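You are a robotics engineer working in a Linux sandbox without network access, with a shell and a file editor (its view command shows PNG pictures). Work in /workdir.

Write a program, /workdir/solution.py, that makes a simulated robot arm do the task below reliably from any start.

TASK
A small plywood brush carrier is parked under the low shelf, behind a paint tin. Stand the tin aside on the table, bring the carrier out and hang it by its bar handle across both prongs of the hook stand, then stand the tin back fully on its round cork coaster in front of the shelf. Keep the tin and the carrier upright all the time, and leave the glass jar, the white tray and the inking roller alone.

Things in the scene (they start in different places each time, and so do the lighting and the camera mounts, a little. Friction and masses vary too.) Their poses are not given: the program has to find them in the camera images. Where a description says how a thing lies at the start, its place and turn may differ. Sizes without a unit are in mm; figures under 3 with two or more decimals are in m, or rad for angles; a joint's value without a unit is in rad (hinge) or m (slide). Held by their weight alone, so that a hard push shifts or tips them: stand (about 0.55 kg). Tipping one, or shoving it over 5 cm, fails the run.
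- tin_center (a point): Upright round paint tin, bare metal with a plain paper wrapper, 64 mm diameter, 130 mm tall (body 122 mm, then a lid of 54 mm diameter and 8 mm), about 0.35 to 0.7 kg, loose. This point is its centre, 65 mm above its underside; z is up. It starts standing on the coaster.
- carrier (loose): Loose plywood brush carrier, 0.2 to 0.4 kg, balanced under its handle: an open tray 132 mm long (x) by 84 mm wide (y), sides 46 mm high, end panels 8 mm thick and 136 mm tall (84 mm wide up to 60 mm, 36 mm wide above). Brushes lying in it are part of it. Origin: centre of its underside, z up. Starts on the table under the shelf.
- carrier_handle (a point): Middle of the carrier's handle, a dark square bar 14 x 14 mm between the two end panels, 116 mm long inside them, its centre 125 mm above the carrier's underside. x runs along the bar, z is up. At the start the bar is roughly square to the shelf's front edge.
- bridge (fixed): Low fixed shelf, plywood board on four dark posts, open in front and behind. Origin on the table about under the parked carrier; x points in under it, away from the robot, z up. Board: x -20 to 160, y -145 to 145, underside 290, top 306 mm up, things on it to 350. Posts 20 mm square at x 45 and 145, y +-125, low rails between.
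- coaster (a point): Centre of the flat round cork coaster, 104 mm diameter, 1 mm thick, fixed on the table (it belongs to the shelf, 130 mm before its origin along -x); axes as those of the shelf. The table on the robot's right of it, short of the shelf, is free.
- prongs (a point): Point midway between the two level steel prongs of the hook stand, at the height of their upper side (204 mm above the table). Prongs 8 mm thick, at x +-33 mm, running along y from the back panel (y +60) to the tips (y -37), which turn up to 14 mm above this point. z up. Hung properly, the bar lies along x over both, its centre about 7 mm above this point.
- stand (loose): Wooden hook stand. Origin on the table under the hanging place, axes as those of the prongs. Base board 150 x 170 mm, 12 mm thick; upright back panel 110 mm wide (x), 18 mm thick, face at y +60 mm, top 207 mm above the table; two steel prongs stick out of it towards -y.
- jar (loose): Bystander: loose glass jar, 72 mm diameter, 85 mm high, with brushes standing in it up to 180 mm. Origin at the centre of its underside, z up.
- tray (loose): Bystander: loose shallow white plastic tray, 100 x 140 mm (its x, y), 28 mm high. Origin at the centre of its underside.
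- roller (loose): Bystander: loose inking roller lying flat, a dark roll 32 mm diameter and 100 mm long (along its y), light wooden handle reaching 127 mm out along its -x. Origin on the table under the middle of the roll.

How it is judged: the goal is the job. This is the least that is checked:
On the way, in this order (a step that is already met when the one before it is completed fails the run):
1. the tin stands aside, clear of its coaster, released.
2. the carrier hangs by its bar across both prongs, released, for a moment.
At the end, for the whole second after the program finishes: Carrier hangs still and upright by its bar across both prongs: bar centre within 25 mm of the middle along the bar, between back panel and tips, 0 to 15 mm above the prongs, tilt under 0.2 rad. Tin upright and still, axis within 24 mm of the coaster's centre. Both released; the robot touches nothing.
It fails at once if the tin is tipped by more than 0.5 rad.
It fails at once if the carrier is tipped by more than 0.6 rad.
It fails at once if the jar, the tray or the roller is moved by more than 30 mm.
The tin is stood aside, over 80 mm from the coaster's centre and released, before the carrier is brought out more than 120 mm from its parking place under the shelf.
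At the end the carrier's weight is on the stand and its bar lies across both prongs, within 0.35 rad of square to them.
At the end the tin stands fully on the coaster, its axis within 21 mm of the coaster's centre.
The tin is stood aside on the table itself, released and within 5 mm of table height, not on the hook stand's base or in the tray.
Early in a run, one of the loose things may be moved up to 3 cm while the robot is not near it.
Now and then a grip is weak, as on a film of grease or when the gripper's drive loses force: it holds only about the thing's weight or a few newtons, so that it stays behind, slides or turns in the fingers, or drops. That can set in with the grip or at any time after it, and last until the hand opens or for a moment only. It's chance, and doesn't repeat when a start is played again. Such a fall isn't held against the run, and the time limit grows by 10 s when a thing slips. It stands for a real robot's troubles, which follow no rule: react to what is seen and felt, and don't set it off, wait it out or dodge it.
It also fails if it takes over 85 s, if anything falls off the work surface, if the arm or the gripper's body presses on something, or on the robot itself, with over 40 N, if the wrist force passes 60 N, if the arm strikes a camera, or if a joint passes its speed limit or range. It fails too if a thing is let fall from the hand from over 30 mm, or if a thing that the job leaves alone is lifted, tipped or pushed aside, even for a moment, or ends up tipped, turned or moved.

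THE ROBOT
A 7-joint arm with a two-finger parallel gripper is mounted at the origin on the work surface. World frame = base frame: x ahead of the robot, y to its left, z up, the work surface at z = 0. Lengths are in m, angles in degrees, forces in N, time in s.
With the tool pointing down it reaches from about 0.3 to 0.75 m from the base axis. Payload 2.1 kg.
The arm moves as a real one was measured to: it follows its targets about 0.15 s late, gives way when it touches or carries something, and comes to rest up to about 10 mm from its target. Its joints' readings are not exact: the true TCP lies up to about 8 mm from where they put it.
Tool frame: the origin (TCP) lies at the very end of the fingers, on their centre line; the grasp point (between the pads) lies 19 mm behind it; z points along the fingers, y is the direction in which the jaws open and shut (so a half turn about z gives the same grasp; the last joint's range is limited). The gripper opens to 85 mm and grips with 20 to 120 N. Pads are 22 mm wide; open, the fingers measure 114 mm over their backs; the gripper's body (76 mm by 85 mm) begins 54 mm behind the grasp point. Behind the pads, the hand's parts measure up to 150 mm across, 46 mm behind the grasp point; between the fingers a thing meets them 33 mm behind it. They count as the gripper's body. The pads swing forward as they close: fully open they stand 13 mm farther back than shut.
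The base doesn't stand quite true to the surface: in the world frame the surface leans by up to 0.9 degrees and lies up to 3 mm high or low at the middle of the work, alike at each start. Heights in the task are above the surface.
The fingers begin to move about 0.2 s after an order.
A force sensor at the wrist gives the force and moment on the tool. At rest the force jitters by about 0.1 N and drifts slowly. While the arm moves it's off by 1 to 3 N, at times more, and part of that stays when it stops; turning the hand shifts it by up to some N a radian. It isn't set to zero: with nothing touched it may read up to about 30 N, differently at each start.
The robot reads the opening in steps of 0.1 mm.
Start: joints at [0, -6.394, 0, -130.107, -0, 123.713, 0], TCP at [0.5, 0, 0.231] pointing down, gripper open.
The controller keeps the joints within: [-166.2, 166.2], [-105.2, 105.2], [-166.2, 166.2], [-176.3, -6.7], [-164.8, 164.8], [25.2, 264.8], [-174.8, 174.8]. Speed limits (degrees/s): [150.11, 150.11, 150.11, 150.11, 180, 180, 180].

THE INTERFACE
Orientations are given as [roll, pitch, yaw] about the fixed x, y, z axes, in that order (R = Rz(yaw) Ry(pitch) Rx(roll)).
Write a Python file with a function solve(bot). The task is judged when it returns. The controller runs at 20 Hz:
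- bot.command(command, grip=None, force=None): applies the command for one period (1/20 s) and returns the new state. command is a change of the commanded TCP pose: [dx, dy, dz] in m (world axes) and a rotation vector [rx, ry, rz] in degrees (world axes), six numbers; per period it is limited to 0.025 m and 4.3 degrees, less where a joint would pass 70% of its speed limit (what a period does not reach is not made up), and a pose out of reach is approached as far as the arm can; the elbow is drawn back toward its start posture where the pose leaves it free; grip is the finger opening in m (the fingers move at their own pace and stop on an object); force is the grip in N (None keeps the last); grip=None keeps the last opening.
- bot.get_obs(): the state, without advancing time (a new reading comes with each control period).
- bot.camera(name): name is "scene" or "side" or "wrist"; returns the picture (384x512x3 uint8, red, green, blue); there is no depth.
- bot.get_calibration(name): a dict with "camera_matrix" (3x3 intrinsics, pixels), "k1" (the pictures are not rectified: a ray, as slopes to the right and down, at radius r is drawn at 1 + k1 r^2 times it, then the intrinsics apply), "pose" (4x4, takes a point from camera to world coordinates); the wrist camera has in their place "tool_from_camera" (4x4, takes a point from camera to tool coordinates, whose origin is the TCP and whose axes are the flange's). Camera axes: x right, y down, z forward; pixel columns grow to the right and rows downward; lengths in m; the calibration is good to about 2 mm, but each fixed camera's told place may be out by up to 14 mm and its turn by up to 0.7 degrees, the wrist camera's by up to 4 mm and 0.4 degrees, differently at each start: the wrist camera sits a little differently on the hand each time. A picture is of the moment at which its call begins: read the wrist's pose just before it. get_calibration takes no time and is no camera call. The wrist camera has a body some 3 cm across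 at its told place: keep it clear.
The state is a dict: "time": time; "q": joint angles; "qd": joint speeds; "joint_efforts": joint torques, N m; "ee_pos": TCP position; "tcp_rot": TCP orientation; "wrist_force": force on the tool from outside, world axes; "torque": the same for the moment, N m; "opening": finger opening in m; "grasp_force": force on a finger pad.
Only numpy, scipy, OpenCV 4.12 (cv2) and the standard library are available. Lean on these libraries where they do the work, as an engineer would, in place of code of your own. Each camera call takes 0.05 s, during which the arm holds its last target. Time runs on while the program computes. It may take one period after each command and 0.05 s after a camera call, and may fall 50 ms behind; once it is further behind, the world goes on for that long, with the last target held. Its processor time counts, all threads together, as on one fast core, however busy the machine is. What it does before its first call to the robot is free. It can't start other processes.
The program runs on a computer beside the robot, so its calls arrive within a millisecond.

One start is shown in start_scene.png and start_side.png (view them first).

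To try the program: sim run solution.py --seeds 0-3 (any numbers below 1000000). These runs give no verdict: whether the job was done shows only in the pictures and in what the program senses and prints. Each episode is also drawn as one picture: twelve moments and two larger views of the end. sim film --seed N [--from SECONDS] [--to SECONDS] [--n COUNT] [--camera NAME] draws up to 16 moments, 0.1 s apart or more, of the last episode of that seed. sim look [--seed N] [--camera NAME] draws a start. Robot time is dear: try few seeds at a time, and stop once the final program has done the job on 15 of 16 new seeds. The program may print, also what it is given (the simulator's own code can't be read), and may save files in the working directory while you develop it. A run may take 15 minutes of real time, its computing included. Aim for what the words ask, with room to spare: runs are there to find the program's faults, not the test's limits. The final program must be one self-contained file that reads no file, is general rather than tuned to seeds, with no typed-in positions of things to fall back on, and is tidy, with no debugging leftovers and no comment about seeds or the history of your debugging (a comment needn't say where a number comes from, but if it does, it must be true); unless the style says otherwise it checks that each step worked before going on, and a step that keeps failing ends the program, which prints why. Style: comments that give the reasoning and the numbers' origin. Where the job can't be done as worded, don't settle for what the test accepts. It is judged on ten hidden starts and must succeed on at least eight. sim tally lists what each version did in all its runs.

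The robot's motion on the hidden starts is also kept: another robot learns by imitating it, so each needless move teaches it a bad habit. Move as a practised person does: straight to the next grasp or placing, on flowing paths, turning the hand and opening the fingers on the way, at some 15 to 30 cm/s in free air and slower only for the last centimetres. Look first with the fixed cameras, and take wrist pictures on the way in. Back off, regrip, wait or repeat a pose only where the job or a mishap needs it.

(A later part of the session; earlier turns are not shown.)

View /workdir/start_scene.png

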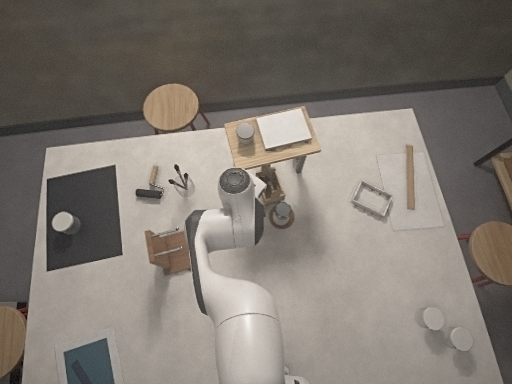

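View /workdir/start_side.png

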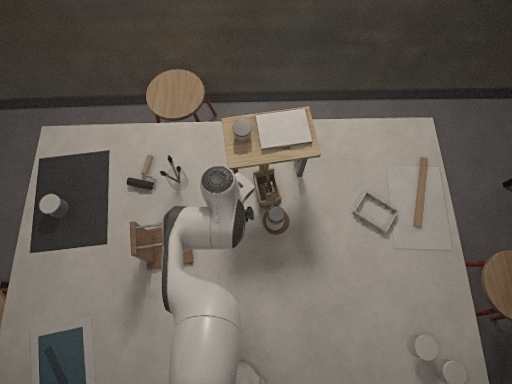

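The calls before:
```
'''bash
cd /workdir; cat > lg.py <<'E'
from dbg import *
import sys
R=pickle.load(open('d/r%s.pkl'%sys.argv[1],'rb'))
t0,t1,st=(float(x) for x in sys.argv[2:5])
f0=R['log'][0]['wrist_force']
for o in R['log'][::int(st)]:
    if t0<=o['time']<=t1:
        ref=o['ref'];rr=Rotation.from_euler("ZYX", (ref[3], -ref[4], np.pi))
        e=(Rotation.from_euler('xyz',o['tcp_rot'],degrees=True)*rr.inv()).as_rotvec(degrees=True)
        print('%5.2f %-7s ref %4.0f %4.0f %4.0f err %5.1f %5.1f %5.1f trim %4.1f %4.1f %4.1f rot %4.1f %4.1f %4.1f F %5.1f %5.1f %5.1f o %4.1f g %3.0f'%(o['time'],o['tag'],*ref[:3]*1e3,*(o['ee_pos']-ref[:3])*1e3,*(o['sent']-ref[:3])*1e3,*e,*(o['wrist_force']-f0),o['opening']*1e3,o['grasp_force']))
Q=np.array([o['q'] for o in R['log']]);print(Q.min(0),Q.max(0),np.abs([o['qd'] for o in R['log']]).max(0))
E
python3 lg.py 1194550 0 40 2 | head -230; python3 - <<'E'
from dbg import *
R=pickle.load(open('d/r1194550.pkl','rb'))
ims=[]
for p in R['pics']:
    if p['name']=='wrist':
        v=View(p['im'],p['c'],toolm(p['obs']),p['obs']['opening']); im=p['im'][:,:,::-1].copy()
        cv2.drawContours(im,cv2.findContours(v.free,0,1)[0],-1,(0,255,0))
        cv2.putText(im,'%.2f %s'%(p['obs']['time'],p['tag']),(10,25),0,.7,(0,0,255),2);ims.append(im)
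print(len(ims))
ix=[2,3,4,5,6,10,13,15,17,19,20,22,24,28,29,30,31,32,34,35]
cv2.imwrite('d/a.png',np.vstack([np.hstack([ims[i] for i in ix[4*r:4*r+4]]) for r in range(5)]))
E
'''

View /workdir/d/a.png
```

```text
 0.50 to tin  ref  500   -0  231 err   0.1   0.2   0.2 trim  0.0  0.0  0.0 rot -0.0  0.0  0.0 F   0.0   0.0   0.0 o 85.4 g   0
 0.60 to tin  ref  499   -4  229 err   0.7   3.8   2.7 trim  0.0 -0.0  0.0 rot  0.0  0.6  0.3 F   0.1  -0.1   0.0 o 85.4 g   0
 0.75 to tin  ref  496  -22  215 err   1.9  20.4  13.3 trim  0.0  0.0  0.0 rot  0.1  3.5  1.4 F   0.1   0.6   0.1 o 85.0 g   0
 0.85 to tin  ref  493  -40  203 err   4.3  30.4  19.2 trim  0.0  0.0  0.0 rot  0.3  5.5  1.8 F   1.5   2.0   1.2 o 85.0 g   0
 1.00 to tin  ref  488  -67  184 err   6.2  27.1  13.8 trim  0.3  1.6  1.1 rot  0.7  6.7  1.5 F  -1.3  -0.4   0.2 o 85.0 g   0
 1.10 to tin  ref  485  -84  172 err   6.0  26.0  12.1 trim  0.0  0.0  0.0 rot  0.9  7.2  1.4 F  -0.3   0.3   1.7 o 85.0 g   0
 1.20 to tin  ref  484  -97  160 err   4.1  19.9   9.9 trim  0.0  0.0  0.0 rot  0.9  6.3  1.0 F  -1.0   0.7   0.4 o 85.0 g   0
 1.35 to tin  ref  486 -103  143 err  -5.6   4.0   9.0 trim  0.0  0.0  0.0 rot  0.4  3.9  0.1 F  -1.5  -1.5  -1.6 o 85.0 g   0
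 1.45 to tin  ref  489 -104  132 err -10.5   0.7  14.7 trim  0.0  0.0  0.0 rot  0.1  2.5 -0.2 F  -0.4  -0.8   0.2 o 85.0 g   0
 1.60 to tin  ref  494 -104  114 err -13.8   0.8  20.6 trim  0.0  0.0  0.0 rot -0.0  1.5 -0.3 F  -0.4   0.7  -0.5 o 85.0 g   0
 1.70 to tin  ref  497 -105  103 err -14.8   0.3  22.1 trim  0.0  0.0  0.0 rot -0.0  1.4 -0.3 F  -0.5   0.1   0.6 o 85.0 g   0
 1.80 settle  ref  499 -105   92 err -15.7   0.7  19.6 trim  0.0  0.0  0.0 rot  0.0  1.3 -0.3 F  -0.6  -0.6  -0.3 o 85.0 g   0
 1.90 settle  ref  501 -106   86 err -14.7   1.2  13.3 trim  0.0  0.0  0.0 rot  0.1  1.4 -0.3 F  -0.2   0.0  -0.5 o 85.0 g   0
 2.00 settle  ref  502 -106   84 err -11.7   1.3   5.1 trim  0.0  0.0  0.0 rot  0.1  1.4 -0.3 F  -0.0  -0.0  -0.2 o 85.0 g   0
 2.10 settle  ref  502 -106   83 err  -8.5   1.3  -0.8 trim  0.0  0.0  0.0 rot  0.0  1.4 -0.2 F   0.3  -0.2  -0.4 o 85.0 g   0
 2.20 settle  ref  502 -106   83 err  -6.5   1.3  -2.3 trim  0.0  0.0  0.0 rot  0.0  1.3 -0.2 F  -0.2   0.1  -0.5 o 85.0 g   0
 2.30 settle  ref  502 -106   83 err  -5.3   1.4  -1.5 trim  0.0  0.0  0.0 rot -0.0  1.2 -0.2 F  -0.3  -0.1   0.2 o 85.0 g   0
 2.40 settle  ref  502 -106   83 err  -4.8   1.4  -1.2 trim  1.2 -0.3  0.3 rot -0.0  1.1 -0.2 F  -0.4  -0.1   0.1 o 85.0 g   0
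 2.50 settle  ref  502 -106   83 err  -4.5   1.2  -0.9 trim  2.4 -0.7  0.6 rot  0.0  1.1 -0.2 F  -0.4   0.0   0.0 o 85.0 g   0
 2.60 settle  ref  502 -106   83 err  -3.4   0.9  -0.2 trim  3.4 -0.9  0.8 rot -0.0  1.0 -0.2 F  -0.2  -0.0   0.1 o 85.0 g   0
 2.70 settle  ref  502 -106   83 err  -2.2   0.6   0.7 trim  4.1 -1.1  0.8 rot -0.0  0.9 -0.2 F  -0.1  -0.0  -0.1 o 85.0 g   0
 2.80 settle  ref  502 -106   83 err  -1.3   0.4   1.4 trim  4.6 -1.3  0.6 rot -0.0  0.8 -0.3 F  -0.2  -0.0  -0.2 o 85.0 g   0
 2.90 settle  ref  502 -106   83 err  -0.9   0.3   1.7 trim  4.9 -1.4  0.2 rot -0.0  0.7 -0.3 F  -0.3  -0.0  -0.2 o 85.0 g   0
 3.05 close   ref  502 -106   83 err  -0.8   0.3   1.6 trim  4.9 -1.4  0.2 rot  0.0  0.7 -0.3 F  -0.3   0.0  -0.3 o 85.0 g   0
 3.15 close   ref  502 -106   83 err  -0.8   0.3   1.5 trim  4.9 -1.4  0.2 rot  0.0  0.7 -0.3 F  -0.4   0.0  -0.2 o 85.0 g   0
 3.25 close   ref  502 -106   83 err  -0.8   0.4   1.4 trim  4.9 -1.4  0.2 rot  0.0  0.7 -0.3 F  -0.3   0.1  -0.3 o 72.8 g   0
 3.35 close   ref  502 -106   83 err   0.7   0.5   2.6 trim  4.9 -1.4  0.2 rot  0.0  0.5 -0.2 F   0.6  -0.2  -1.8 o 62.9 g  67
 3.45 close   ref  502 -106   83 err   0.8   0.3   2.1 trim  4.9 -1.4  0.2 rot  0.0  0.6 -0.3 F  -0.5  -0.1   1.3 o 62.9 g  68
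 3.55 close   ref  502 -106   83 err   0.8   0.3   2.1 trim  4.9 -1.4  0.2 rot  0.0  0.6 -0.3 F  -0.3   0.1   0.7 o 62.9 g  68
 3.65 close   ref  502 -106   83 err   0.8   0.3   2.1 trim  4.9 -1.4  0.2 rot  0.0  0.6 -0.3 F  -0.3   0.1   0.8 o 62.9 g  68
 3.75 close   ref  502 -106   83 err   0.8   0.3   2.1 trim  4.9 -1.4  0.2 rot  0.1  0.6 -0.3 F  -0.2   0.0   1.0 o 62.9 g  68
 3.85 close   ref  502 -106   83 err   0.8   0.2   2.1 trim  4.9 -1.4  0.2 rot  0.1  0.6 -0.3 F  -0.3  -0.1   0.9 o 62.9 g  68
 3.95 close   ref  502 -106   83 err   0.8   0.2   2.1 trim  4.9 -1.4  0.2 rot  0.1  0.5 -0.3 F  -0.3  -0.1   1.0 o 62.9 g  68
 4.10 lift    ref  502 -106   84 err   0.7   0.2   1.3 trim  4.9 -1.4  0.2 rot  0.1  0.5 -0.3 F  -0.2  -0.1   1.1 o 62.9 g  68
 4.20 lift    ref  502 -106   88 err   0.8   0.2  -2.6 trim  4.9 -1.4  0.2 rot  0.1  0.5 -0.3 F  -0.4  -0.1   0.5 o 62.9 g  68
 4.30 lift    ref  502 -106   96 err   1.0   0.1 -10.3 trim  4.9 -1.4  0.2 rot  0.1  0.5 -0.3 F  -0.8   0.0  -2.0 o 62.9 g  67
 4.40 lift    ref  502 -106  104 err   2.0  -0.0 -17.4 trim  4.9 -1.4  0.2 rot  0.1  0.4 -0.3 F  -0.4   0.2  -4.0 o 62.9 g  67
 4.50 lift    ref  502 -106  108 err   5.4  -0.7 -17.8 trim  4.9 -1.4  0.2 rot  0.0  0.0 -0.3 F  -0.4   0.3  -4.2 o 62.9 g  67
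 4.60 lift    ref  502 -106  108 err   8.1  -0.9 -13.1 trim  4.9 -1.4  0.2 rot  0.0 -0.3 -0.3 F   0.4   0.1  -3.6 o 62.9 g  67
 4.70 lift    ref  502 -106  108 err   8.4  -0.9  -8.9 trim  4.9 -1.4  0.2 rot  0.1 -0.4 -0.3 F  -0.2   0.1  -3.3 o 62.9 g  67
 4.80 lift    ref  502 -106  108 err   8.0  -0.7  -7.2 trim  4.9 -1.4  0.2 rot  0.1 -0.3 -0.3 F  -0.4   0.0  -3.6 o 62.9 g  67
 4.95 carry   ref  502 -106  108 err   7.6  -0.3  -7.4 trim  4.9 -1.4  0.2 rot  0.2 -0.2 -0.3 F  -0.3   0.2  -3.8 o 62.9 g  67
 5.05 carry   ref  501 -110  108 err   8.5   3.5  -7.4 trim  4.9 -1.4  0.2 rot  0.2 -0.2 -0.3 F  -0.3   0.3  -3.9 o 62.9 g  67
 5.20 carry   ref  495 -130  108 err  13.3  19.9  -7.2 trim  4.9 -1.4  0.2 rot  0.2 -0.1 -0.6 F   0.2   0.5  -3.6 o 62.9 g  67
 5.30 carry   ref  490 -149  108 err  16.5  30.0  -7.1 trim  4.9 -1.4  0.2 rot -0.1 -0.1 -0.6 F   1.0   2.2  -4.2 o 62.9 g  67
 5.45 carry   ref  482 -178  108 err  14.9  26.2  -7.3 trim  4.9 -1.4  0.2 rot -0.5  0.1 -0.9 F  -0.7  -0.8  -5.0 o 62.9 g  67
 5.55 carry   ref  476 -197  107 err  13.0  24.7  -7.3 trim  4.9 -1.4  0.2 rot -0.7  0.1 -1.0 F   0.7   0.5  -4.5 o 62.9 g  67
 5.70 lower   ref  468 -225  107 err   9.5  22.3  -6.3 trim  4.9 -1.4  0.2 rot -0.8  0.1 -1.1 F  -0.7  -1.7  -3.6 o 62.9 g  67
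 5.80 lower   ref  465 -237  106 err   7.5  18.9  -3.7 trim  4.9 -1.4  0.2 rot -0.8  0.1 -1.0 F  -0.1   0.3  -2.9 o 62.9 g  67
 5.90 lower   ref  464 -241  103 err   3.2   7.9   1.0 trim  4.9 -1.4  0.2 rot -0.8  0.0 -0.9 F  -1.0  -1.2  -2.7 o 62.9 g  67
 6.00 lower   ref  464 -242   98 err  -0.6  -1.7   5.4 trim  4.9 -1.4  0.2 rot -0.8  0.0 -0.8 F  -0.6  -1.8  -3.0 o 62.9 g  67
 6.10 lower   ref  464 -242   93 err  -2.3  -3.1   6.6 trim  4.9 -1.4  0.2 rot -0.6  0.3 -0.6 F  -0.7  -0.6  -3.2 o 62.9 g  67
 6.20 lower   ref  464 -242   88 err  -2.8   0.5   5.7 trim  4.9 -1.4  0.2 rot -0.2  0.7 -0.4 F  -0.6  -0.3  -3.5 o 62.9 g  67
 6.30 lower   ref  464 -242   83 err  -3.1   4.0   4.3 trim  4.9 -1.4  0.2 rot  0.3  1.2 -0.2 F  -0.7   0.4  -4.0 o 62.9 g  67
 6.40 lower   ref  464 -242   80 err  -2.4   4.7   3.6 trim  4.9 -1.4  0.2 rot  0.5  1.3 -0.1 F   0.3  -0.3  -2.3 o 62.9 g  67
 6.50 lower   ref  464 -242   79 err  -0.7   3.5   4.7 trim  4.9 -1.4  0.2 rot  0.4  1.0 -0.1 F  -0.5   0.4   2.5 o 62.9 g  68
 6.60 lower   ref  464 -242   79 err  -0.1   2.9   4.8 trim  4.9 -1.4  0.2 rot  0.4  0.8 -0.0 F  -1.0   0.6   3.2 o 62.9 g  68
 6.70 lower   ref  464 -242   79 err  -0.0   2.7   4.8 trim  4.9 -1.4  0.2 rot  0.4  0.8 -0.0 F  -1.1   0.5   3.2 o 62.9 g  68
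 6.80 lower   ref  464 -242   79 err   0.0   2.7   4.8 trim  4.9 -1.4  0.2 rot  0.5  0.8 -0.0 F  -1.2   0.3   3.0 o 62.9 g  68
 6.90 lower   ref  464 -242   79 err   0.0   2.7   4.8 trim  4.9 -1.4  0.2 rot  0.5  0.8 -0.1 F  -1.2   0.3   3.1 o 62.9 g  68
 7.00 lower   ref  464 -242   79 err   0.1   2.6   4.8 trim  4.9 -1.4  0.2 rot  0.5  0.7 -0.1 F  -1.2   0.3   3.2 o 62.9 g  68
 7.15 open    ref  464 -242   79 err   0.1   2.6   4.8 trim  4.9 -1.4  0.2 rot  0.5  0.7 -0.1 F  -1.3   0.2   3.2 o 62.9 g  68
 7.25 open    ref  464 -242   79 err   0.2   2.5   4.9 trim  4.9 -1.4  0.2 rot  0.5  0.7 -0.1 F  -1.3   0.0   3.3 o 62.9 g  68
 7.35 open    ref  464 -242   79 err  -0.1   2.8   4.2 trim  4.9 -1.4  0.2 rot  0.6  0.7 -0.1 F  -0.1  -0.1   0.4 o 68.6 g   0
 7.45 open    ref  464 -242   79 err  -0.6   3.5   2.1 trim  4.9 -1.4  0.2 rot  0.7  0.9 -0.1 F  -0.3  -0.3  -0.2 o 82.1 g   0
 7.55 open    ref  464 -242   79 err  -0.6   3.7   1.0 trim  4.9 -1.4  0.2 rot  0.7  0.9 -0.1 F  -0.4   0.0  -0.1 o 85.0 g   0
 7.65 open    ref  464 -242   79 err  -0.5   3.6   0.9 trim  4.9 -1.4  0.2 rot  0.7  0.9 -0.1 F  -0.3   0.0  -0.0 o 85.0 g   0
 7.75 open    ref  464 -242   79 err  -0.2   3.4   1.1 trim  4.9 -1.4  0.2 rot  0.7  0.9 -0.1 F  -0.2   0.0  -0.1 o 85.0 g   0
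 7.85 up      ref  463 -242   79 err  -0.1   3.4   1.0 trim  4.9 -1.4  0.2 rot  0.7  0.8 -0.1 F  -0.3  -0.1  -0.2 o 85.0 g   0
 7.95 up      ref  463 -242   83 err   1.0   3.3  -2.9 trim  4.9 -1.4  0.2 rot  0.7  0.8 -0.1 F  -0.3   0.0  -0.2 o 85.0 g   0
 8.05 up      ref  460 -241   95 err   4.4   2.5 -14.3 trim  4.9 -1.4  0.2 rot  0.7  0.8 -0.1 F  -0.0   0.3  -0.4 o 85.0 g   0
 8.15 up      ref  455 -241  113 err  11.0  -0.1 -29.3 trim  4.9 -1.4  0.2 rot  0.5  0.5 -0.2 F  -0.1  -0.4  -1.5 o 85.0 g   0
 8.25 to car  ref  450 -240  132 err  18.9  -4.3 -37.8 trim  4.9 -1.4  0.2 rot -0.1 -0.3  0.1 F   0.3   0.9  -1.6 o 85.0 g   0
 8.35 to car  ref  449 -237  148 err  21.4  -9.0 -35.3 trim  4.9 -1.4  0.2 rot -0.3 -0.3  0.4 F   0.5   0.1  -0.9 o 85.0 g   0
 8.50 to car  ref  463 -223  160 err   5.6 -19.8 -15.7 trim  4.9 -1.4  0.2 rot  0.1  2.0  0.5 F  -0.7  -0.4   0.9 o 72.8 g   0
 8.65 to car  ref  486 -205  165 err -15.1 -25.1  -4.4 trim  4.9 -1.4  0.2 rot  0.5  5.0  1.0 F  -0.1   0.2   0.5 o 51.3 g   0
 8.75 to car  ref  501 -192  168 err -21.2 -22.9  -4.7 trim  4.9 -1.4  0.2 rot  1.0  6.4  1.3 F   0.7  -1.7   0.1 o 50.0 g   0
 8.90 to car  ref  523 -172  173 err -21.0 -15.7  -5.3 trim  4.9 -1.4  0.2 rot  1.7  6.5  1.9 F   0.0   0.8  -0.3 o 50.0 g   0
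 9.05 to car  ref  545 -152  178 err -20.2 -14.5  -3.5 trim  4.9 -1.4  0.2 rot  2.1  5.8  2.5 F  -0.7   0.4   0.7 o 50.0 g   0
 9.15 to car  ref  559 -139  182 err -25.2 -16.7  -6.1 trim  4.9 -1.4  0.2 rot  2.4  6.5  2.9 F  -0.7   0.2   0.0 o 50.0 g   0
 9.25 to car  ref  570 -128  185 err -27.9 -20.4  -6.2 trim  4.9 -1.4  0.2 rot  2.5  6.4  2.7 F  -1.1  -0.1  -0.4 o 50.0 g   0
 9.35 to car  ref  576 -122  187 err -25.1 -19.4  -4.1 trim  4.9 -1.4  0.2 rot  2.5  5.4  2.4 F  -0.0   1.1  -0.2 o 50.0 g   0
 9.45 to car  ref  578 -121  187 err -19.7 -15.4  -1.9 trim  4.9 -1.4  0.2 rot  2.2  4.1  2.1 F  -1.1   0.8  -0.6 o 50.0 g   0
 9.55 to car  ref  578 -121  187 err -15.3 -12.6  -1.4 trim  4.9 -1.4  0.2 rot  2.1  3.2  2.1 F  -0.7   0.7  -0.7 o 50.0 g   0
 9.65 to car  ref  578 -121  187 err -12.8 -13.1  -2.2 trim  4.9 -1.4  0.2 rot  1.9  3.0  2.1 F  -0.5  -0.1  -0.2 o 50.0 g   0
 9.80 to car  ref  578 -121  187 err -12.3 -13.6  -3.0 trim  4.9 -1.4  0.2 rot  1.8  3.1  2.1 F  -0.7   0.1  -0.5 o 50.0 g   0
 9.95 to car  ref  583 -122  181 err -17.1 -12.6   2.4 trim  4.9 -1.4  0.2 rot  1.8  3.0  2.1 F  -1.0   0.2  -0.5 o 50.0 g   0
10.05 to car  ref  589 -123  174 err -22.6 -11.0   8.4 trim  4.9 -1.4  0.2 rot  1.9  2.9  2.1 F  -1.3   0.1   0.4 o 50.0 g   0
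10.20 to car  ref  599 -125  163 err -27.6  -9.2  13.3 trim  4.9 -1.4  0.2 rot  2.0  2.7  2.2 F  -1.0   0.4  -0.1 o 50.0 g   0
10.35 to car  ref  609 -127  152 err -28.5 -10.5  12.9 trim  4.9 -1.4  0.2 rot  1.9  2.7  1.9 F  -1.4   0.6  -0.5 o 50.0 g   0
10.45 to car  ref  615 -128  145 err -28.7 -12.4  11.7 trim  4.9 -1.4  0.2 rot  1.7  2.9  1.7 F  -1.5   0.5  -0.3 o 50.0 g   0
10.60 to car  ref  625 -130  133 err -28.5 -13.7   9.8 trim  4.9 -1.4  0.2 rot  1.3  3.3  1.5 F  -1.2   0.2  -0.5 o 50.0 g   0
10.70 settle  ref  631 -132  127 err -27.3 -13.1   8.9 trim  4.9 -1.4  0.2 rot  1.3  3.4  1.5 F  -1.4   0.2  -0.5 o 50.0 g   0
10.80 settle  ref  635 -132  122 err -24.2 -13.7   5.6 trim  4.9 -1.4  0.2 rot  1.3  3.4  1.5 F  -0.1   0.4  -0.8 o 50.0 g   0
10.90 settle  ref  637 -133  121 err -19.8 -15.4   0.2 trim  4.9 -1.4  0.2 rot  1.0  3.6  1.6 F  -1.2   0.1  -0.8 o 50.0 g   0
11.00 settle  ref  637 -133  121 err -16.2 -16.6  -3.8 trim  4.9 -1.4  0.2 rot  0.6  3.7  1.8 F  -0.6   0.8  -0.4 o 50.0 g   0
11.10 settle  ref  637 -133  121 err -14.5 -17.0  -4.7 trim  4.9 -1.4  0.2 rot  0.2  3.7  2.0 F  -0.8   0.8  -0.9 o 50.0 g   0
11.20 settle  ref  637 -133  121 err -13.7 -17.2  -3.5 trim  4.9 -1.4  0.2 rot -0.0  3.6  2.0 F  -0.8   0.7  -1.0 o 50.0 g   0
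11.30 settle  ref  637 -133  121 err -12.7 -17.3  -1.9 trim  8.1  2.8  0.9 rot -0.0  3.4  1.9 F  -1.1   0.6  -0.9 o 50.0 g   0
11.40 settle  ref  637 -133  121 err -11.6 -15.9  -0.8 trim 11.1  6.9  1.3 rot  0.1  3.2  1.7 F  -1.1  -0.2  -0.9 o 50.0 g   0
11.50 settle  ref  637 -133  121 err  -9.6 -11.4   0.2 trim 13.8 10.5  1.5 rot  0.4  3.1  1.6 F  -1.2   0.4  -0.7 o 50.0 g   0
11.60 settle  ref  637 -133  121 err  -6.7  -5.8   0.9 trim 15.9 12.9  1.4 rot  0.6  3.0  1.7 F  -0.8   0.8  -0.4 o 50.0 g   0
11.70 settle  ref  637 -133  121 err  -4.0  -1.7   0.8 trim 17.3 14.0  1.2 rot  0.6  2.9  1.8 F  -0.7   0.4  -0.1 o 50.0 g   0
11.80 settle  ref  637 -133  121 err  -2.5  -0.4   0.1 trim 18.2 14.3  1.0 rot  0.6  3.0  1.7 F  -1.1   0.0  -0.5 o 50.0 g   0
11.95 close   ref  637 -133  121 err  -1.3  -1.3  -0.8 trim 18.2 14.3  1.0 rot  0.4  3.1  1.5 F  -0.8   0.1  -0.7 o 50.0 g   0
12.05 close   ref  637 -133  121 err  -1.0  -1.9  -1.0 trim 18.2 14.3  1.0 rot  0.4  3.2  1.4 F  -0.7   0.3  -0.5 o 50.0 g   0
12.15 close   ref  637 -133  121 err  -0.6  -2.4  -0.7 trim 18.2 14.3  1.0 rot  0.3  3.1  1.4 F  -0.8   0.1  -0.3 o 36.7 g   0
12.25 close   ref  637 -133  121 err  -0.1  -2.6  -0.2 trim 18.2 14.3  1.0 rot  0.3  3.0  1.3 F  -0.6   0.2  -0.6 o 21.7 g   0
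12.35 close   ref  637 -133  121 err   0.5  -2.3   0.1 trim 18.2 14.3  1.0 rot  0.4  3.0  1.3 F  -1.4   0.2  -1.4 o 12.9 g  60
12.45 close   ref  637 -133  121 err   0.7  -2.5   0.0 trim 18.2 14.3  1.0 rot  0.4  3.0  1.2 F  -1.6   0.2  -0.4 o 12.9 g  60
12.55 close   ref  637 -133  121 err   1.0  -2.5  -0.0 trim 18.2 14.3  1.0 rot  0.4  2.9  1.2 F  -1.7   0.2  -0.5 o 12.9 g  60
12.65 close   ref  637 -133  121 err   1.2  -2.6  -0.0 trim 18.2 14.3  1.0 rot  0.4  2.9  1.2 F  -1.6   0.2  -0.4 o 12.9 g  60
12.75 close   ref  637 -133  121 err   1.5  -2.6  -0.0 trim 18.2 14.3  1.0 rot  0.4  2.9  1.1 F  -1.6   0.3  -0.4 o 12.9 g  60
12.85 close   ref  637 -133  121 err   1.7  -2.7  -0.1 trim 18.2 14.3  1.0 rot  0.4  2.9  1.1 F  -1.7   0.4  -0.3 o 12.9 g  60
13.00 lift    ref  637 -133  122 err   2.0  -2.7  -0.8 trim 18.2 14.3  1.0 rot  0.3  2.9  1.1 F  -1.7   0.4  -0.4 o 12.9 g  60
13.10 lift    ref  637 -133  125 err   2.1  -2.7  -4.6 trim 18.2 14.3  1.0 rot  0.3  2.9  1.1 F  -1.4   0.7  -1.7 o 12.9 g  60
13.20 lift    ref  637 -133  132 err   2.4  -2.8 -11.1 trim 18.2 14.3  1.0 rot  0.3  3.0  1.2 F  -1.1   0.7  -4.4 o 12.9 g  59
13.30 lift    ref  637 -133  137 err   3.7  -3.6 -15.1 trim 18.2 14.3  1.0 rot  0.1  3.2  1.4 F  -1.4   0.5  -4.3 o 12.9 g  59
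13.40 lift    ref  637 -133  139 err   6.3  -4.4 -14.4 trim 18.2 14.3  1.0 rot  0.1  3.3  1.5 F  -0.8   0.5  -3.8 o 12.9 g  59
13.50 lift    ref  637 -133  139 err   7.8  -4.8 -12.6 trim 18.2 14.3  1.0 rot  0.1  3.3  1.5 F  -0.5   0.2  -3.8 o 12.9 g  59
13.60 lift    ref  637 -133  139 err   7.5  -4.9 -11.8 trim 18.2 14.3  1.0 rot  0.1  3.4  1.5 F  -0.9   0.4  -3.8 o 12.9 g  59
13.70 lift    ref  637 -133  139 err   6.7  -4.9 -11.9 trim 18.2 14.3  1.0 rot  0.2  3.4  1.5 F  -0.9   0.1  -4.1 o 12.9 g  59
13.85 pull    ref  635 -132  139 err   7.6  -4.6 -12.2 trim 18.2 14.3  1.0 rot  0.2  3.5  1.5 F  -0.8   0.2  -3.9 o 12.9 g  59
13.95 pull    ref  627 -131  139 err  15.1  -5.2 -12.5 trim 18.2 14.3  1.0 rot  0.2  3.5  1.6 F  -0.2   0.2  -3.8 o 12.9 g  59
14.10 pull    ref  602 -128  139 err  35.2  -8.5 -14.4 trim 18.2 14.3  1.0 rot  0.5  3.8  1.3 F   0.8   0.3  -3.4 o 12.9 g  59
14.20 pull    ref  582 -125  139 err  41.5 -10.8 -17.3 trim 18.2 14.3  1.0 rot  0.4  4.1  0.8 F   0.7   0.8  -3.0 o 12.9 g  60
14.35 carry   ref  553 -121  139 err  43.2 -12.7 -15.9 trim 18.2 14.3  1.0 rot  0.3  4.1  0.4 F   0.0  -0.1  -4.4 o 12.9 g  59
14.45 carry   ref  536 -115  140 err  39.7 -17.1 -16.3 trim 18.2 14.3  1.0 rot  0.1  4.2 -0.2 F  -0.0   0.2  -3.6 o 12.9 g  59
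14.60 carry   ref  525  -92  147 err  22.7 -33.3 -21.2 trim 18.2 14.3  1.0 rot -0.2  4.3 -2.1 F  -2.3  -0.9  -4.1 o 12.9 g  59
14.70 carry   ref  523  -71  154 err  16.1 -42.2 -23.4 trim 18.2 14.3  1.0 rot -0.2  4.0 -3.2 F  -1.6  -1.3  -4.3 o 12.9 g  59
14.85 carry   ref  520  -40  164 err  15.0 -38.3 -22.1 trim 18.4 12.4  0.4 rot -0.2  3.6 -3.2 F  -0.8   0.3  -3.2 o 12.9 g  59
14.95 carry   ref  518  -19  170 err  15.6 -37.1 -22.1 trim 18.2 14.3  1.0 rot -0.3  3.6 -3.3 F  -0.1  -0.9  -4.3 o 12.9 g  59
15.10 carry   ref  515   12  180 err  13.2 -34.7 -24.5 trim 18.4 12.4  0.4 rot -0.4  3.7 -3.2 F  -1.1   2.7  -3.9 o 12.9 g  59
15.20 carry   ref  513   33  187 err  12.9 -38.3 -25.4 trim 18.2 14.3  1.0 rot -0.5  3.7 -3.4 F  -2.3  -2.1  -4.1 o 12.9 g  59
15.35 carry   ref  510   65  197 err  12.4 -33.6 -24.0 trim 18.4 12.4  0.4 rot -0.4  3.6 -3.0 F  -0.9   1.4  -4.4 o 12.9 g  59
15.45 carry   ref  508   86  203 err  12.5 -36.0 -23.8 trim 18.2 14.3  1.0 rot -0.7  3.4 -3.0 F  -1.0  -1.0  -4.2 o 12.9 g  59
15.60 carry   ref  505  117  213 err  12.9 -38.9 -22.4 trim 18.4 12.4  0.4 rot -1.1  3.1 -2.9 F  -1.2   0.5  -4.1 o 12.9 g  59
15.70 carry   ref  503  138  220 err  12.4 -40.7 -22.9 trim 18.2 14.3  1.0 rot -1.2  3.0 -3.2 F  -0.9  -0.9  -5.5 o 12.9 g  59
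15.80 carry   ref  501  158  226 err  12.3 -40.8 -22.5 trim 18.2 14.3  1.0 rot -1.4  2.8 -3.1 F  -1.0  -1.6  -4.8 o 12.9 g  60
15.90 carry   ref  499  173  231 err  12.1 -34.9 -19.1 trim 18.2 14.3  1.0 rot -1.5  2.6 -2.6 F  -1.8  -1.1  -4.0 o 12.9 g  60
16.00 carry   ref  498  180  233 err  10.9 -22.9 -14.1 trim 18.2 14.3  1.0 rot -1.6  2.4 -1.3 F  -1.2   0.1  -3.2 o 12.9 g  59
16.10 carry   ref  498  181  233 err   9.5 -12.4 -10.4 trim 18.2 14.3  1.0 rot -1.9  2.4 -0.1 F  -1.4   0.6  -3.2 o 12.9 g  59
16.20 carry   ref  498  181  233 err  10.1  -9.9  -8.7 trim 18.2 14.3  1.0 rot -2.2  2.3  0.2 F  -1.3   0.1  -3.9 o 12.9 g  59
16.30 carry   ref  498  181  233 err  11.6 -12.0  -8.6 trim 16.9 15.6  2.0 rot -2.4  2.3  0.1 F  -0.7  -0.6  -3.7 o 12.9 g  59
16.40 carry   ref  498  181  233 err  11.5 -13.7  -9.1 trim 14.1 18.6  4.1 rot -2.5  2.3  0.1 F  -0.7  -1.5  -4.2 o 12.9 g  59
16.50 carry   ref  498  181  233 err   9.1 -11.9  -8.6 trim 11.5 21.8  6.3 rot -2.5  2.5  0.1 F  -0.8  -0.8  -4.0 o 12.9 g  59
16.60 carry   ref  498  181  233 err   6.0  -8.0  -7.2 trim  9.5 24.5  8.3 rot -2.4  2.6  0.2 F  -1.0  -0.3  -4.7 o 12.9 g  59
16.70 carry   ref  498  181  233 err   3.3  -4.1  -5.3 trim  8.2 26.1  9.9 rot -2.3  2.7  0.3 F  -1.2  -0.6  -3.9 o 12.9 g  59
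16.80 carry   ref  498  181  233 err   1.3  -1.4  -3.3 trim  7.5 26.9 11.1 rot -2.3  2.7  0.3 F  -1.8  -0.4  -3.6 o 12.9 g  59
16.95 in      ref  498  181  233 err  -0.4   0.4  -0.6 trim  7.4 27.1 11.5 rot -2.3  2.7  0.3 F  -1.2  -0.6  -3.6 o 12.9 g  59
17.05 in      ref  497  183  233 err  -0.2  -1.2   0.4 trim  7.4 27.1 11.5 rot -2.2  2.7  0.4 F  -1.1  -0.6  -3.7 o 12.9 g  59
17.20 in      ref  492  195  233 err   3.4 -10.7   0.8 trim  7.4 27.1 11.5 rot -1.9  2.7  0.6 F  -0.7  -1.1  -4.2 o 12.9 g  59
17.30 in      ref  488  206  234 err   5.6 -16.3   0.4 trim  7.4 27.1 11.5 rot -1.5  2.9  0.8 F  -0.2  -2.3  -2.8 o 12.9 g  59
17.45 in      ref  481  222  234 err   3.7 -14.2   0.6 trim  7.4 27.1 11.5 rot -0.5  3.3  1.5 F  -1.5   0.2  -3.8 o 12.9 g  59
17.55 in      ref  476  233  234 err   1.9 -12.8   1.5 trim  7.4 27.1 11.5 rot -0.0  3.6  1.8 F  -1.3  -1.5  -2.7 o 12.9 g  59
17.70 in      ref  469  250  234 err  -0.8 -10.6   1.5 trim  7.4 27.1 11.5 rot  0.4  3.8  2.4 F  -1.8  -0.1  -4.4 o 12.9 g  59
17.80 in      ref  464  261  234 err  -1.2 -12.4   0.3 trim  7.4 27.1 11.5 rot  0.3  3.9  2.6 F  -1.2  -0.9  -4.4 o 12.9 g  59
17.95 in      ref  457  277  234 err  -1.0 -11.8   0.4 trim  7.4 27.1 11.5 rot  0.3  3.7  3.1 F  -1.2  -0.7  -4.2 o 12.9 g  59
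18.05 in      ref  452  288  234 err  -0.6 -12.8   0.3 trim  7.4 27.1 11.5 rot  0.2  3.7  3.1 F  -0.3  -0.5  -3.4 o 12.9 g  59
18.20 lower   ref  446  305  234 err  -1.8 -11.6   0.6 trim  7.4 27.1 11.5 rot  0.3  3.8  3.1 F  -1.8  -0.1  -3.1 o 12.9 g  59
18.30 lower   ref  442  313  234 err  -2.4 -10.5   1.5 trim  7.4 27.1 11.5 rot  0.4  3.8  2.8 F  -1.7  -0.7  -4.5 o 12.9 g  59
18.40 lower   ref  440  317  231 err  -5.4  -4.2   4.2 trim  7.4 27.1 11.5 rot  0.6  3.9  2.3 F  -1.3  -0.6  -3.3 o 12.9 g  59
18.50 lower   ref  440  317  228 err  -8.8   3.1   7.3 trim  7.4 27.1 11.5 rot  0.4  3.8  2.0 F  -0.8  -0.4  -3.5 o 12.9 g  59
18.60 lower   ref  440  317  224 err -10.2   5.0   8.8 trim  7.4 27.1 11.5 rot -0.4  3.5  2.0 F  -1.0   0.5  -3.9 o 12.9 g  59
18.70 lower   ref  440  317  220 err  -8.9   2.3   9.9 trim  7.4 27.1 11.5 rot -1.2  3.2  1.7 F  -1.0  -0.1  -4.0 o 12.9 g  59
18.80 lower   ref  440  317  216 err  -7.4  -0.4  11.2 trim  7.4 27.1 11.5 rot -1.6  3.2  1.2 F  -0.8  -0.5  -3.5 o 12.9 g  59
18.90 lower   ref  440  317  212 err  -7.4  -1.4  11.4 trim  7.4 27.1 11.5 rot -1.5  3.4  0.8 F  -1.5  -0.4  -3.8 o 12.9 g  59
19.00 lower   ref  440  317  208 err  -7.5  -1.6  11.4 trim  7.4 27.1 11.5 rot -1.5  3.5  0.6 F  -1.2  -0.3  -4.0 o 12.9 g  59
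19.10 lower   ref  440  317  204 err  -7.3  -1.6  11.5 trim  7.4 27.1 11.5 rot -1.5  3.4  0.6 F  -1.1  -0.6  -4.0 o 12.9 g  59
19.20 lower   ref  440  317  200 err  -6.4  -1.3  12.6 trim  7.4 27.1 11.5 rot -1.5  3.2  0.5 F  -2.3  -1.6   2.4 o 12.9 g  60
19.30 lower   ref  440  317  197 err  -4.8  -0.1  14.9 trim  7.4 27.1 11.5 rot -1.4  2.8  0.4 F  -2.2  -1.1   3.0 o 12.9 g  60
19.40 lower   ref  440  317  197 err  -3.8   0.6  15.6 trim  7.4 27.1 11.5 rot -1.4  2.6  0.4 F  -2.8  -1.6   5.3 o 12.9 g  60
19.50 lower   ref  440  317  197 err  -3.1   1.2  15.7 trim  7.4 27.1 11.5 rot -1.3  2.4  0.3 F  -2.8  -1.7   6.0 o 12.9 g  61
19.60 lower   ref  440  317  197 err  -2.5   1.5  15.8 trim  7.4 27.1 11.5 rot -1.2  2.3  0.3 F  -2.7  -1.6   6.6 o 12.9 g  61
19.70 lower   ref  440  317  197 err  -2.1   1.7  15.8 trim  7.4 27.1 11.5 rot -1.2  2.3  0.3 F  -2.9  -1.5   6.9 o 12.9 g  61
19.80 lower   ref  440  317  197 err  -1.7   2.0  15.8 trim  7.4 27.1 11.5 rot -1.1  2.2  0.3 F  -2.7  -1.5   7.7 o 12.9 g  61
19.90 lower   ref  440  317  197 err  -1.4   2.2  15.9 trim  7.4 27.1 11.5 rot -1.1  2.2  0.3 F  -2.9  -1.8   8.0 o 12.9 g  61
20.05 open    ref  440  317  197 err  -0.9   2.5  15.9 trim  7.4 27.1 11.5 rot -1.1  2.2  0.3 F  -3.2  -1.9   8.7 o 12.9 g  61
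20.15 open    ref  440  317  197 err  -0.7   2.7  15.9 trim  7.4 27.1 11.5 rot -1.1  2.2  0.3 F  -3.2  -2.1   8.9 o 12.9 g  61
20.25 open    ref  440  317  197 err  -2.5   1.0  12.6 trim  7.4 27.1 11.5 rot -1.3  2.5  0.3 F  -1.1  -0.5  -0.5 o 26.2 g   0
20.35 open    ref  440  317  197 err  -4.7  -1.0   8.6 trim  7.4 27.1 11.5 rot -1.5  2.8  0.3 F  -1.1  -1.1  -0.8 o 39.5 g   0
20.45 open    ref  440  317  197 err  -5.1  -1.0   7.6 trim  7.4 27.1 11.5 rot -1.6  2.9  0.3 F  -1.1  -0.5  -0.5 o 40.0 g   0
20.55 open    ref  440  317  197 err  -4.9  -0.7   7.6 trim  7.4 27.1 11.5 rot -1.6  2.9  0.3 F  -1.1  -0.5  -0.4 o 40.0 g   0
20.65 open    ref  440  317  197 err  -4.7  -0.6   7.6 trim  7.4 27.1 11.5 rot -1.6  2.9  0.3 F  -1.0  -0.8  -0.6 o 40.0 g   0
20.75 up      ref  440  317  197 err  -3.9  -0.4   6.6 trim  7.4 27.1 11.5 rot -1.6  2.9  0.3 F  -1.1  -0.8  -0.5 o 40.0 g   0
20.85 up      ref  436  316  202 err  -0.7   1.0   1.8 trim  7.4 27.1 11.5 rot -1.5  2.9  0.4 F  -1.0  -0.7  -0.4 o 40.0 g   0
21.00 up      ref  425  312  217 err   9.4   6.0 -13.8 trim  7.4 27.1 11.5 rot -1.5  2.9  0.5 F  -0.6  -0.7  -1.0 o 40.0 g   0
21.10 up      ref  417  309  229 err  13.9   7.4 -22.6 trim  7.4 27.1 11.5 rot -1.8  2.9  0.1 F  -0.2  -0.4  -0.9 o 40.0 g   0
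21.25 to tin  ref  404  304  247 err  15.1   9.8 -23.5 trim  7.4 27.1 11.5 rot -1.9  2.7 -0.1 F  -0.2   0.4   0.1 o 40.0 g   0
21.35 to tin  ref  398  298  255 err  13.4  12.4 -17.0 trim  7.4 27.1 11.5 rot -1.7  2.3 -0.1 F  -0.1   0.9   0.1 o 40.0 g   0
21.50 to tin  ref  397  274  255 err   5.7  28.0   3.2 trim  7.4 27.1 11.5 rot -0.9  1.3  0.7 F  -2.0  -0.7   0.6 o 53.2 g   0
21.60 to tin  ref  399  253  251 err   0.6  39.7  12.2 trim  7.4 27.1 11.5 rot -0.5  0.6  1.5 F  -2.5   1.0   1.5 o 67.7 g   0
21.75 to tin  ref  401  220  245 err   0.3  37.6  10.5 trim  7.2 29.1 11.9 rot -1.2  0.6  1.3 F  -0.5  -2.4  -0.1 o 84.9 g   0
21.85 to tin  ref  403  199  241 err   1.6  37.2   9.3 trim  7.4 27.1 11.5 rot -1.4  0.6  1.2 F  -0.1   0.2  -0.4 o 85.0 g   0
22.00 to tin  ref  406  167  235 err   3.3  33.5   7.9 trim  7.2 29.1 11.9 rot -1.7  0.7  1.0 F  -1.0  -2.3  -0.3 o 85.0 g   0
22.10 to tin  ref  408  145  231 err   3.2  35.4   9.2 trim  7.4 27.1 11.5 rot -1.6  0.5  1.1 F  -0.4   0.7  -0.5 o 85.0 g   0
22.25 to tin  ref  411  113  224 err   4.0  31.2   9.8 trim  7.2 29.1 11.9 rot -1.9  0.4  0.9 F  -0.4  -1.3   0.8 o 85.0 g   0
22.35 to tin  ref  413   91  220 err   3.8  32.7  10.7 trim  7.4 27.1 11.5 rot -1.6  0.3  1.0 F  -1.6   1.4   0.5 o 85.0 g   0
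22.50 to tin  ref  416   59  214 err   3.6  28.3  10.8 trim  7.2 29.1 11.9 rot -1.8  0.3  0.6 F  -1.3  -2.4  -0.3 o 85.0 g   0
22.60 to tin  ref  418   38  210 err   2.6  30.2  11.4 trim  7.4 27.1 11.5 rot -1.6  0.2  0.8 F  -0.9  -0.1   0.2 o 85.0 g   0
22.75 to tin  ref  421    5  204 err  -1.7  28.2   9.3 trim  7.2 29.1 11.9 rot -1.6  0.6  0.6 F   0.1  -1.4  -0.4 o 85.0 g   0
22.85 to tin  ref  423  -16  199 err  -3.3  31.4   9.8 trim  7.4 27.1 11.5 rot -1.2  0.5  0.7 F  -1.8   0.5  -0.4 o 85.0 g   0
23.00 to tin  ref  426  -49  193 err  -3.3  28.6  11.3 trim  7.2 29.1 11.9 rot -1.4  0.4  0.5 F  -0.1  -1.2  -0.8 o 85.0 g   0
23.10 to tin  ref  428  -70  189 err  -4.1  31.2  12.2 trim  7.4 27.1 11.5 rot -1.2  0.2  0.7 F  -0.5   0.1  -0.9 o 85.0 g   0
23.25 to tin  ref  431 -102  183 err  -4.1  27.9  13.7 trim  7.2 29.1 11.9 rot -1.7  0.1  0.5 F  -1.7  -1.3   0.1 o 85.0 g   0
23.35 to tin  ref  433 -124  179 err  -5.1  30.7  14.6 trim  7.4 27.1 11.5 rot -1.5 -0.1  0.7 F  -1.2   0.7  -0.1 o 85.0 g   0
23.50 to tin  ref  437 -156  172 err  -5.5  27.3  16.8 trim  7.2 29.0 11.9 rot -2.1 -0.3  0.6 F  -0.3   0.0   0.1 o 85.0 g   0
23.60 to tin  ref  439 -177  167 err  -6.7  30.4  17.8 trim  7.4 27.1 11.5 rot -1.9 -0.5  0.8 F  -3.0   0.4  -0.3 o 85.0 g   0
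23.75 to tin  ref  443 -209  161 err  -6.8  27.1  19.9 trim  7.2 28.9 11.9 rot -2.3 -0.6  0.7 F  -0.7  -1.7  -0.5 o 85.0 g   0
23.85 to tin  ref  445 -227  156 err  -7.6  27.5  20.4 trim  7.4 27.1 11.5 rot -2.0 -0.6  0.8 F  -0.7   1.6  -1.3 o 85.0 g   0
23.95 to tin  ref  448 -238  149 err  -7.5  16.1  23.5 trim  7.4 27.1 11.5 rot -2.2 -0.2  0.3 F  -1.3  -1.0   0.7 o 85.0 g   0
24.10 to tin  ref  452 -241  133 err  -8.1   0.2  28.8 trim  7.4 27.1 11.5 rot -1.1  0.6 -0.5 F  -0.3  -1.6   0.7 o 85.0 g   0
24.20 to tin  ref  455 -242  122 err  -7.9  -1.2  29.1 trim  7.4 27.1 11.5 rot -0.2  0.8 -0.4 F  -0.9  -0.8   0.1 o 85.0 g   0
24.35 to tin  ref  460 -242  104 err  -9.2   3.2  27.3 trim  7.4 27.1 11.5 rot  0.3  1.6  0.7 F  -0.4   0.3  -0.2 o 85.0 g   0
24.45 settle  ref  463 -243   93 err -10.1   4.3  27.5 trim  7.4 27.1 11.5 rot  0.2  2.0  1.1 F   0.0   0.7  -0.6 o 85.0 g   0
24.55 settle  ref  465 -243   84 err -10.8   3.9  24.9 trim  7.4 27.1 11.5 rot -0.0  2.5  1.2 F  -0.5  -0.0  -0.5 o 85.0 g   0
24.65 settle  ref  467 -243   80 err -10.2   3.6  18.4 trim  7.4 27.1 11.5 rot -0.1  2.8  1.2 F   0.4   0.1  -0.7 o 85.0 g   0
24.75 settle  ref  467 -243   79 err  -8.5   3.9  11.4 trim  7.4 27.1 11.5 rot -0.0  2.9  1.3 F  -0.0   0.0  -1.0 o 85.0 g   0
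24.85 settle  ref  467 -243   79 err  -6.5   4.4   8.0 trim  7.4 27.1 11.5 rot  0.2  2.8  1.3 F   0.1  -0.2  -0.4 o 85.0 g   0
24.95 settle  ref  467 -243   79 err  -5.5   3.5   7.4 trim  7.4 27.1 11.5 rot  0.2  2.7  1.2 F   0.0   0.1   0.1 o 85.0 g   0
25.05 settle  ref  467 -243   79 err  -4.9   2.5   7.6 trim  8.0 26.7 10.6 rot  0.0  2.6  1.1 F  -0.2   0.1  -0.1 o 85.0 g   0
25.15 settle  ref  467 -243   79 err  -4.4   1.7   7.7 trim  9.1 26.2  8.7 rot -0.1  2.5  1.1 F  -0.2  -0.3  -0.0 o 85.0 g   0
25.25 settle  ref  467 -243   79 err  -3.7   0.9   7.2 trim 10.2 25.8  6.9 rot -0.2  2.4  1.1 F  -0.3  -0.1   0.0 o 85.0 g   0
25.35 settle  ref  467 -243   79 err  -2.3   0.7   6.0 trim 11.0 25.6  5.2 rot -0.2  2.2  1.2 F  -0.1   0.1  -0.2 o 85.0 g   0
25.45 settle  ref  467 -243   79 err  -0.8   1.0   4.3 trim 11.5 25.5  3.9 rot -0.1  2.1  1.2 F  -0.1  -0.1  -0.2 o 85.0 g   0
25.55 settle  ref  467 -243   79 err   0.4   1.3   2.6 trim 11.6 25.2  3.0 rot -0.0  2.0  1.3 F  -0.2   0.1  -0.2 o 85.0 g   0
25.70 close   ref  467 -243   79 err   1.0   1.1   0.6 trim 11.5 25.1  2.7 rot  0.1  1.9  1.3 F  -0.1   0.1   0.0 o 85.0 g   0
25.80 close   ref  467 -243   79 err   0.9   0.8  -0.2 trim 11.5 25.1  2.7 rot  0.1  2.0  1.2 F  -0.2  -0.2  -0.2 o 85.0 g   0
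25.90 close   ref  467 -243   79 err   0.7   0.5  -0.5 trim 11.5 25.1  2.7 rot  0.1  2.0  1.2 F  -0.4  -0.1  -0.1 o 79.4 g   0
26.00 close   ref  467 -243   79 err   0.6   0.1  -0.7 trim 11.5 25.1  2.7 rot  0.0  2.1  1.2 F  -0.7   1.4   4.2 o 65.8 g   3
59
Exception ignored on flushing sys.stdout:
BrokenPipeError: [Errno 32] Broken pipe
```

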